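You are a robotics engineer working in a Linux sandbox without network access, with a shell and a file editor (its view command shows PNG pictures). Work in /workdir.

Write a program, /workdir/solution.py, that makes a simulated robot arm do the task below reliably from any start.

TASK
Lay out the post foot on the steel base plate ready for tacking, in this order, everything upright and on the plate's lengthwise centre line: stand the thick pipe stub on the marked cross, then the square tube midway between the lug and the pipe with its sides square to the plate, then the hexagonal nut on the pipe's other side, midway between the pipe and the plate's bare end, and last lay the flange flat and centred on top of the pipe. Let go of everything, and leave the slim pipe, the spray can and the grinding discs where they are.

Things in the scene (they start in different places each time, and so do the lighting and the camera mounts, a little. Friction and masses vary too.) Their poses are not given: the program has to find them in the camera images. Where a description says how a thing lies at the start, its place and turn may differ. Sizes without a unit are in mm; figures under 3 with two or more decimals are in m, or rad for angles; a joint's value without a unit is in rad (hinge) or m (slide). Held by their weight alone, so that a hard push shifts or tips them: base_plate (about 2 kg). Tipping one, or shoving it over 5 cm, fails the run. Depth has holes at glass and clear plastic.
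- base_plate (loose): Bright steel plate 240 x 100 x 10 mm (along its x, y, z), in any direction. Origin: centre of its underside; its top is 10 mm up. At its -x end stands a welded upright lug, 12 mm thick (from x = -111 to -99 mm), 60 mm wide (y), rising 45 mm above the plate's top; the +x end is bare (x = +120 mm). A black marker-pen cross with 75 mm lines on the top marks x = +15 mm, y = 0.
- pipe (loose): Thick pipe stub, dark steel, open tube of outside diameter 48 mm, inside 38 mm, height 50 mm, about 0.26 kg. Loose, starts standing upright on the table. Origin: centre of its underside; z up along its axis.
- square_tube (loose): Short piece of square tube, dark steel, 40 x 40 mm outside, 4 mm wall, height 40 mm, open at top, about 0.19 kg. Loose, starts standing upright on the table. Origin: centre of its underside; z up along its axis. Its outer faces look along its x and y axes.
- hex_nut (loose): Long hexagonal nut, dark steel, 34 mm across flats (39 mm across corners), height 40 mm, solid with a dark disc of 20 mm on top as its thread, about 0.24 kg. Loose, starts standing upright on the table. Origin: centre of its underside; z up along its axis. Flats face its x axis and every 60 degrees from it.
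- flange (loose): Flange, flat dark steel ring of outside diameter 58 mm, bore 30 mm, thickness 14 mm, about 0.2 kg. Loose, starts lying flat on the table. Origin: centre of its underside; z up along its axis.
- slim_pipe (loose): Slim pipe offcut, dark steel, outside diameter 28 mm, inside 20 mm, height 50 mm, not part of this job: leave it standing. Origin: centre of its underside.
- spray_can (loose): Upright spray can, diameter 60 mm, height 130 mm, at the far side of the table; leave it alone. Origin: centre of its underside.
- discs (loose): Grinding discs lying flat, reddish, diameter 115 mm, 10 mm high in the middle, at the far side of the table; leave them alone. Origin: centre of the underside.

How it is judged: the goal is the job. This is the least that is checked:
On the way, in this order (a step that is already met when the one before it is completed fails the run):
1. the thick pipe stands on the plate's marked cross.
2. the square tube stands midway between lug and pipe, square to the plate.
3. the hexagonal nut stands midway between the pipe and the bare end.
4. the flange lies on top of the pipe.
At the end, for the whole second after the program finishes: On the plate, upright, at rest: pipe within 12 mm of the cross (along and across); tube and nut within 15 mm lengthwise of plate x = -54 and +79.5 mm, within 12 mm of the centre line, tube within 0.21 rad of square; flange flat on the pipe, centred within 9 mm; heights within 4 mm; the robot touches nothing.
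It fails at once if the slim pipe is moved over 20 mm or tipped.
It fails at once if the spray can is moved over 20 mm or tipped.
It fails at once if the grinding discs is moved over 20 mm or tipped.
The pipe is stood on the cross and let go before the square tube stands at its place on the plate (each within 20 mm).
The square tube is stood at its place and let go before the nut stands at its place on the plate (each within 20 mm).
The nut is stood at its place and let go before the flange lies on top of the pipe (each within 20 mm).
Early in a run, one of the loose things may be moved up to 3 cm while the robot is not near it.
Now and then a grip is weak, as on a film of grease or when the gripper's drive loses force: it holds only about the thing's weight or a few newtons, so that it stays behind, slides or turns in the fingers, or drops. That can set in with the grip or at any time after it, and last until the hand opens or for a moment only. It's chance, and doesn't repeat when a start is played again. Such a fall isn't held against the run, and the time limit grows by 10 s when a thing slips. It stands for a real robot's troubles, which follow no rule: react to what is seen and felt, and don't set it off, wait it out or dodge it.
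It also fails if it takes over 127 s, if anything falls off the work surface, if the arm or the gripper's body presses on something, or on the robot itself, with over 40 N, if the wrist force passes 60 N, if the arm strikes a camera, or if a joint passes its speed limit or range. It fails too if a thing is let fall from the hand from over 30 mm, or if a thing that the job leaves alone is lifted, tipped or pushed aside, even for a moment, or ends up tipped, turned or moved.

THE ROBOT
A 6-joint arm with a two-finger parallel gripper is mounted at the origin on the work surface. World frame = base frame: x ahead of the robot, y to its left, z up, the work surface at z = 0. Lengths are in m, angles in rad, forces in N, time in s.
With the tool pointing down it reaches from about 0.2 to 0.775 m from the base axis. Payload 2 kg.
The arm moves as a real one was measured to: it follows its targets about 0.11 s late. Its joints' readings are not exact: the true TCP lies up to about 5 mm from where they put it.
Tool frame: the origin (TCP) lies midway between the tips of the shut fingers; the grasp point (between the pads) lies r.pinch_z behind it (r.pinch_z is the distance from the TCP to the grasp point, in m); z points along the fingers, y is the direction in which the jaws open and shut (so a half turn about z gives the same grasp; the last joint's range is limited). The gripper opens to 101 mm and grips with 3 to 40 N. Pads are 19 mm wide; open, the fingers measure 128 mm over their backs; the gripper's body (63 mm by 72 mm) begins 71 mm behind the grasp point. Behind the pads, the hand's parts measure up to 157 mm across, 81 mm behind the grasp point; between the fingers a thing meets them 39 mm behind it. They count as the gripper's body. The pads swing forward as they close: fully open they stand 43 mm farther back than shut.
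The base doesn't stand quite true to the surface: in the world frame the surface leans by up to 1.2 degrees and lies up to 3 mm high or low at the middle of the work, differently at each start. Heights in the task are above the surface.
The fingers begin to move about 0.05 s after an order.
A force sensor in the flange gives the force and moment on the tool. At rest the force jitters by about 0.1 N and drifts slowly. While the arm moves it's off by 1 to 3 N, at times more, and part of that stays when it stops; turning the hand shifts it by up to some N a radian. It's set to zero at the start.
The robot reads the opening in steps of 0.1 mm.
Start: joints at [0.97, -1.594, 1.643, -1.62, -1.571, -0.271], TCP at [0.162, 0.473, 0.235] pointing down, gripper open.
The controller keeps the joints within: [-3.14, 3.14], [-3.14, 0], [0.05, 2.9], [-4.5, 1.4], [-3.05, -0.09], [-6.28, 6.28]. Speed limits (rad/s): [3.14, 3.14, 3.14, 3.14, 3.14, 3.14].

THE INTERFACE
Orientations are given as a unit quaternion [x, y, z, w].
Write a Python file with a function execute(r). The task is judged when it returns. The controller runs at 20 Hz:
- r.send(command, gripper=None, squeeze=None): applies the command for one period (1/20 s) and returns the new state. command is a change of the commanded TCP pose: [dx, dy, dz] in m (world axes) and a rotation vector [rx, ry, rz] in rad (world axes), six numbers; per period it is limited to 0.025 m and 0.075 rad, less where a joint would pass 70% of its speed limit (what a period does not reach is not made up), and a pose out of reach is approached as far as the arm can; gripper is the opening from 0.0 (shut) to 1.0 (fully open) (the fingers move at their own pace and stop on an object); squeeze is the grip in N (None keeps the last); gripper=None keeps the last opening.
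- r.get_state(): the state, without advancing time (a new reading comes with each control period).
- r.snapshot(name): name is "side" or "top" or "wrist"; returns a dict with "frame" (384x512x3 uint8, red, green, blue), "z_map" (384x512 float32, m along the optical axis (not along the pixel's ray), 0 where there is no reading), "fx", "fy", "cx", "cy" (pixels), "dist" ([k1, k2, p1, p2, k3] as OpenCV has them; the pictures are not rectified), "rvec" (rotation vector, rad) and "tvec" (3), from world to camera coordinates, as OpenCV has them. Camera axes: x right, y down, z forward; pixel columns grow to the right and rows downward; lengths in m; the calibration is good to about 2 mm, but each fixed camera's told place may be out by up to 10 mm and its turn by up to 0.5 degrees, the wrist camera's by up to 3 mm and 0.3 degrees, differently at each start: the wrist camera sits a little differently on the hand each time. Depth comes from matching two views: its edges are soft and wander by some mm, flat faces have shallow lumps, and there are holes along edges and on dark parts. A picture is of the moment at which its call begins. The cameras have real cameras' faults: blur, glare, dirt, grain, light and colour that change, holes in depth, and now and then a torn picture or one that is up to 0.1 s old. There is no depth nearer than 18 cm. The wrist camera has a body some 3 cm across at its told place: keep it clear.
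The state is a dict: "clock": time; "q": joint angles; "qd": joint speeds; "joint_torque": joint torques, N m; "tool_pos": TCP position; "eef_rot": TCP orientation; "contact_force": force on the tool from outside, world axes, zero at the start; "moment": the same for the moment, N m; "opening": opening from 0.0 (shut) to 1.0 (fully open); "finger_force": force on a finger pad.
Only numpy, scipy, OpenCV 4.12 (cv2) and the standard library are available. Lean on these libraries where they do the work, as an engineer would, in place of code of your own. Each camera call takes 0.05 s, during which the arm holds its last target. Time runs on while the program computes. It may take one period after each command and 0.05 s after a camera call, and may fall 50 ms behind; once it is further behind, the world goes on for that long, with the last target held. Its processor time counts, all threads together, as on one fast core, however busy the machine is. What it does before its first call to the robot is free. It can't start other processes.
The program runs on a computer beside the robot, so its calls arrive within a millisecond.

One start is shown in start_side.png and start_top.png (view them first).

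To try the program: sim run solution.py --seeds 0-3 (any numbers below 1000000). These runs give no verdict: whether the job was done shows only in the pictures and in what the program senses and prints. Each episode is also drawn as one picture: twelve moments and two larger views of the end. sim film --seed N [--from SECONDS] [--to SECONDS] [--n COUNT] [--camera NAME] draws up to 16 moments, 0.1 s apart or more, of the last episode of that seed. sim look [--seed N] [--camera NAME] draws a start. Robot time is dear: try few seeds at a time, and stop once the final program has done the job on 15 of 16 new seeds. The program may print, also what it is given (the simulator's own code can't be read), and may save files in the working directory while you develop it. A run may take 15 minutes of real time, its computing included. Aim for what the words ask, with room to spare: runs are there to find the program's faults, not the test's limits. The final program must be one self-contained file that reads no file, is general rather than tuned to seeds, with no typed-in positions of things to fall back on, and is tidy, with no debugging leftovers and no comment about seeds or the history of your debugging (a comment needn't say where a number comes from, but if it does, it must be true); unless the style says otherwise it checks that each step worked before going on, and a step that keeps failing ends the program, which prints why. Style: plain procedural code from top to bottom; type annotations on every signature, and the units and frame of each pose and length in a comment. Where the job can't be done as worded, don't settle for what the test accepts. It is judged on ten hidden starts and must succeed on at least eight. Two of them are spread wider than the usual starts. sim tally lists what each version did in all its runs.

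View /workdir/start_side.png

View /workdir/start_top.png

```bash
cd /workdir; ls -la; sim --help; sim run --help; sim look --help; sim film --help; nproc; python3 -V; python3 -c "import matplotlib"
```

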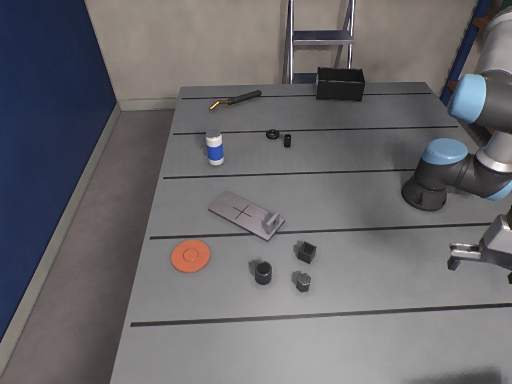

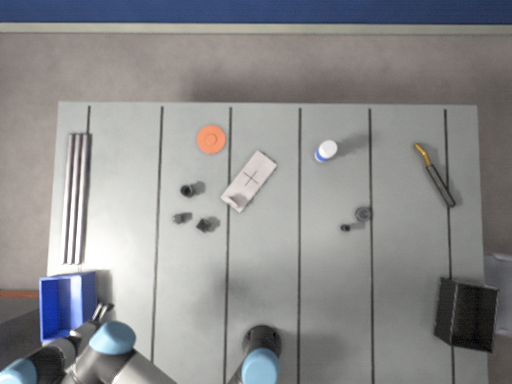

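```text
total 488
drwxr-xr-x  3 agent agent   4096 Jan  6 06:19 .
drwxr-xr-x 23 root  root    4096 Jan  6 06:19 ..
drwxr-xr-x  2 agent agent   4096 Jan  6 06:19 pics
-rw-r--r--  1 agent agent 225714 Jan  1  1970 start_side.png
-rw-r--r--  1 agent agent 254259 Jan  1  1970 start_top.png
usage: sim [-h] {run,look,film,tally} ...

positional arguments:
  {run,look,film,tally}

options:
  -h, --help            show this help message and exit
usage: sim run [-h] [--seeds SEEDS] [--film] program

positional arguments:
  program

options:
  -h, --help     show this help message and exit
  --seeds SEEDS
  --film
usage: sim look [-h] [--seed SEED] [--camera CAMERA]

options:
  -h, --help       show this help message and exit
  --seed SEED
  --camera CAMERA
usage: sim film [-h] [--seed SEED] [--from START] [--to STOP] [--n N]
                [--camera CAMERA]

options:
  -h, --help       show this help message and exit
  --seed SEED
  --from START
  --to STOP
  --n N
  --camera CAMERA
4
Python 3.13.15
Traceback (most recent call last):
  File "<string>", line 1, in <module>
    import matplotlib
ModuleNotFoundError: No module named 'matplotlib'
```

```bash
cd /workdir; for s in 1 2 3 4 5 6 7 8 9 10 11 12; do sim look --seed $s --camera top; done; sim look --seed 1 --camera wrist; ls pics; sim tally
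```

```text
picture: /workdir/pics/look_1.png
picture: /workdir/pics/look_2.png
picture: /workdir/pics/look_3.png
picture: /workdir/pics/look_4.png
picture: /workdir/pics/look_5.png
picture: /workdir/pics/look_6.png
picture: /workdir/pics/look_7.png
picture: /workdir/pics/look_8.png
picture: /workdir/pics/look_9.png
picture: /workdir/pics/look_10.png
picture: /workdir/pics/look_11.png
picture: /workdir/pics/look_12.png
picture: /workdir/pics/look_13.png
look_1.png
look_10.png
look_11.png
look_12.png
look_13.png
look_2.png
look_3.png
look_4.png
look_5.png
look_6.png
look_7.png
look_8.png
look_9.png
no runs yet
```

```bash
cd /workdir; python3 -c "
import cv2,numpy as np
ims=[cv2.imread(f'pics/look_{i}.png') for i in range(1,13)]
print(ims[0].shape)
cv2.imwrite('m.png',np.vstack([np.hstack(ims[i*3:i*3+3]) for i in range(4)]))"
```

View /workdir/m.png

View /workdir/pics/look_13.png

```text
(384, 512, 3)
```

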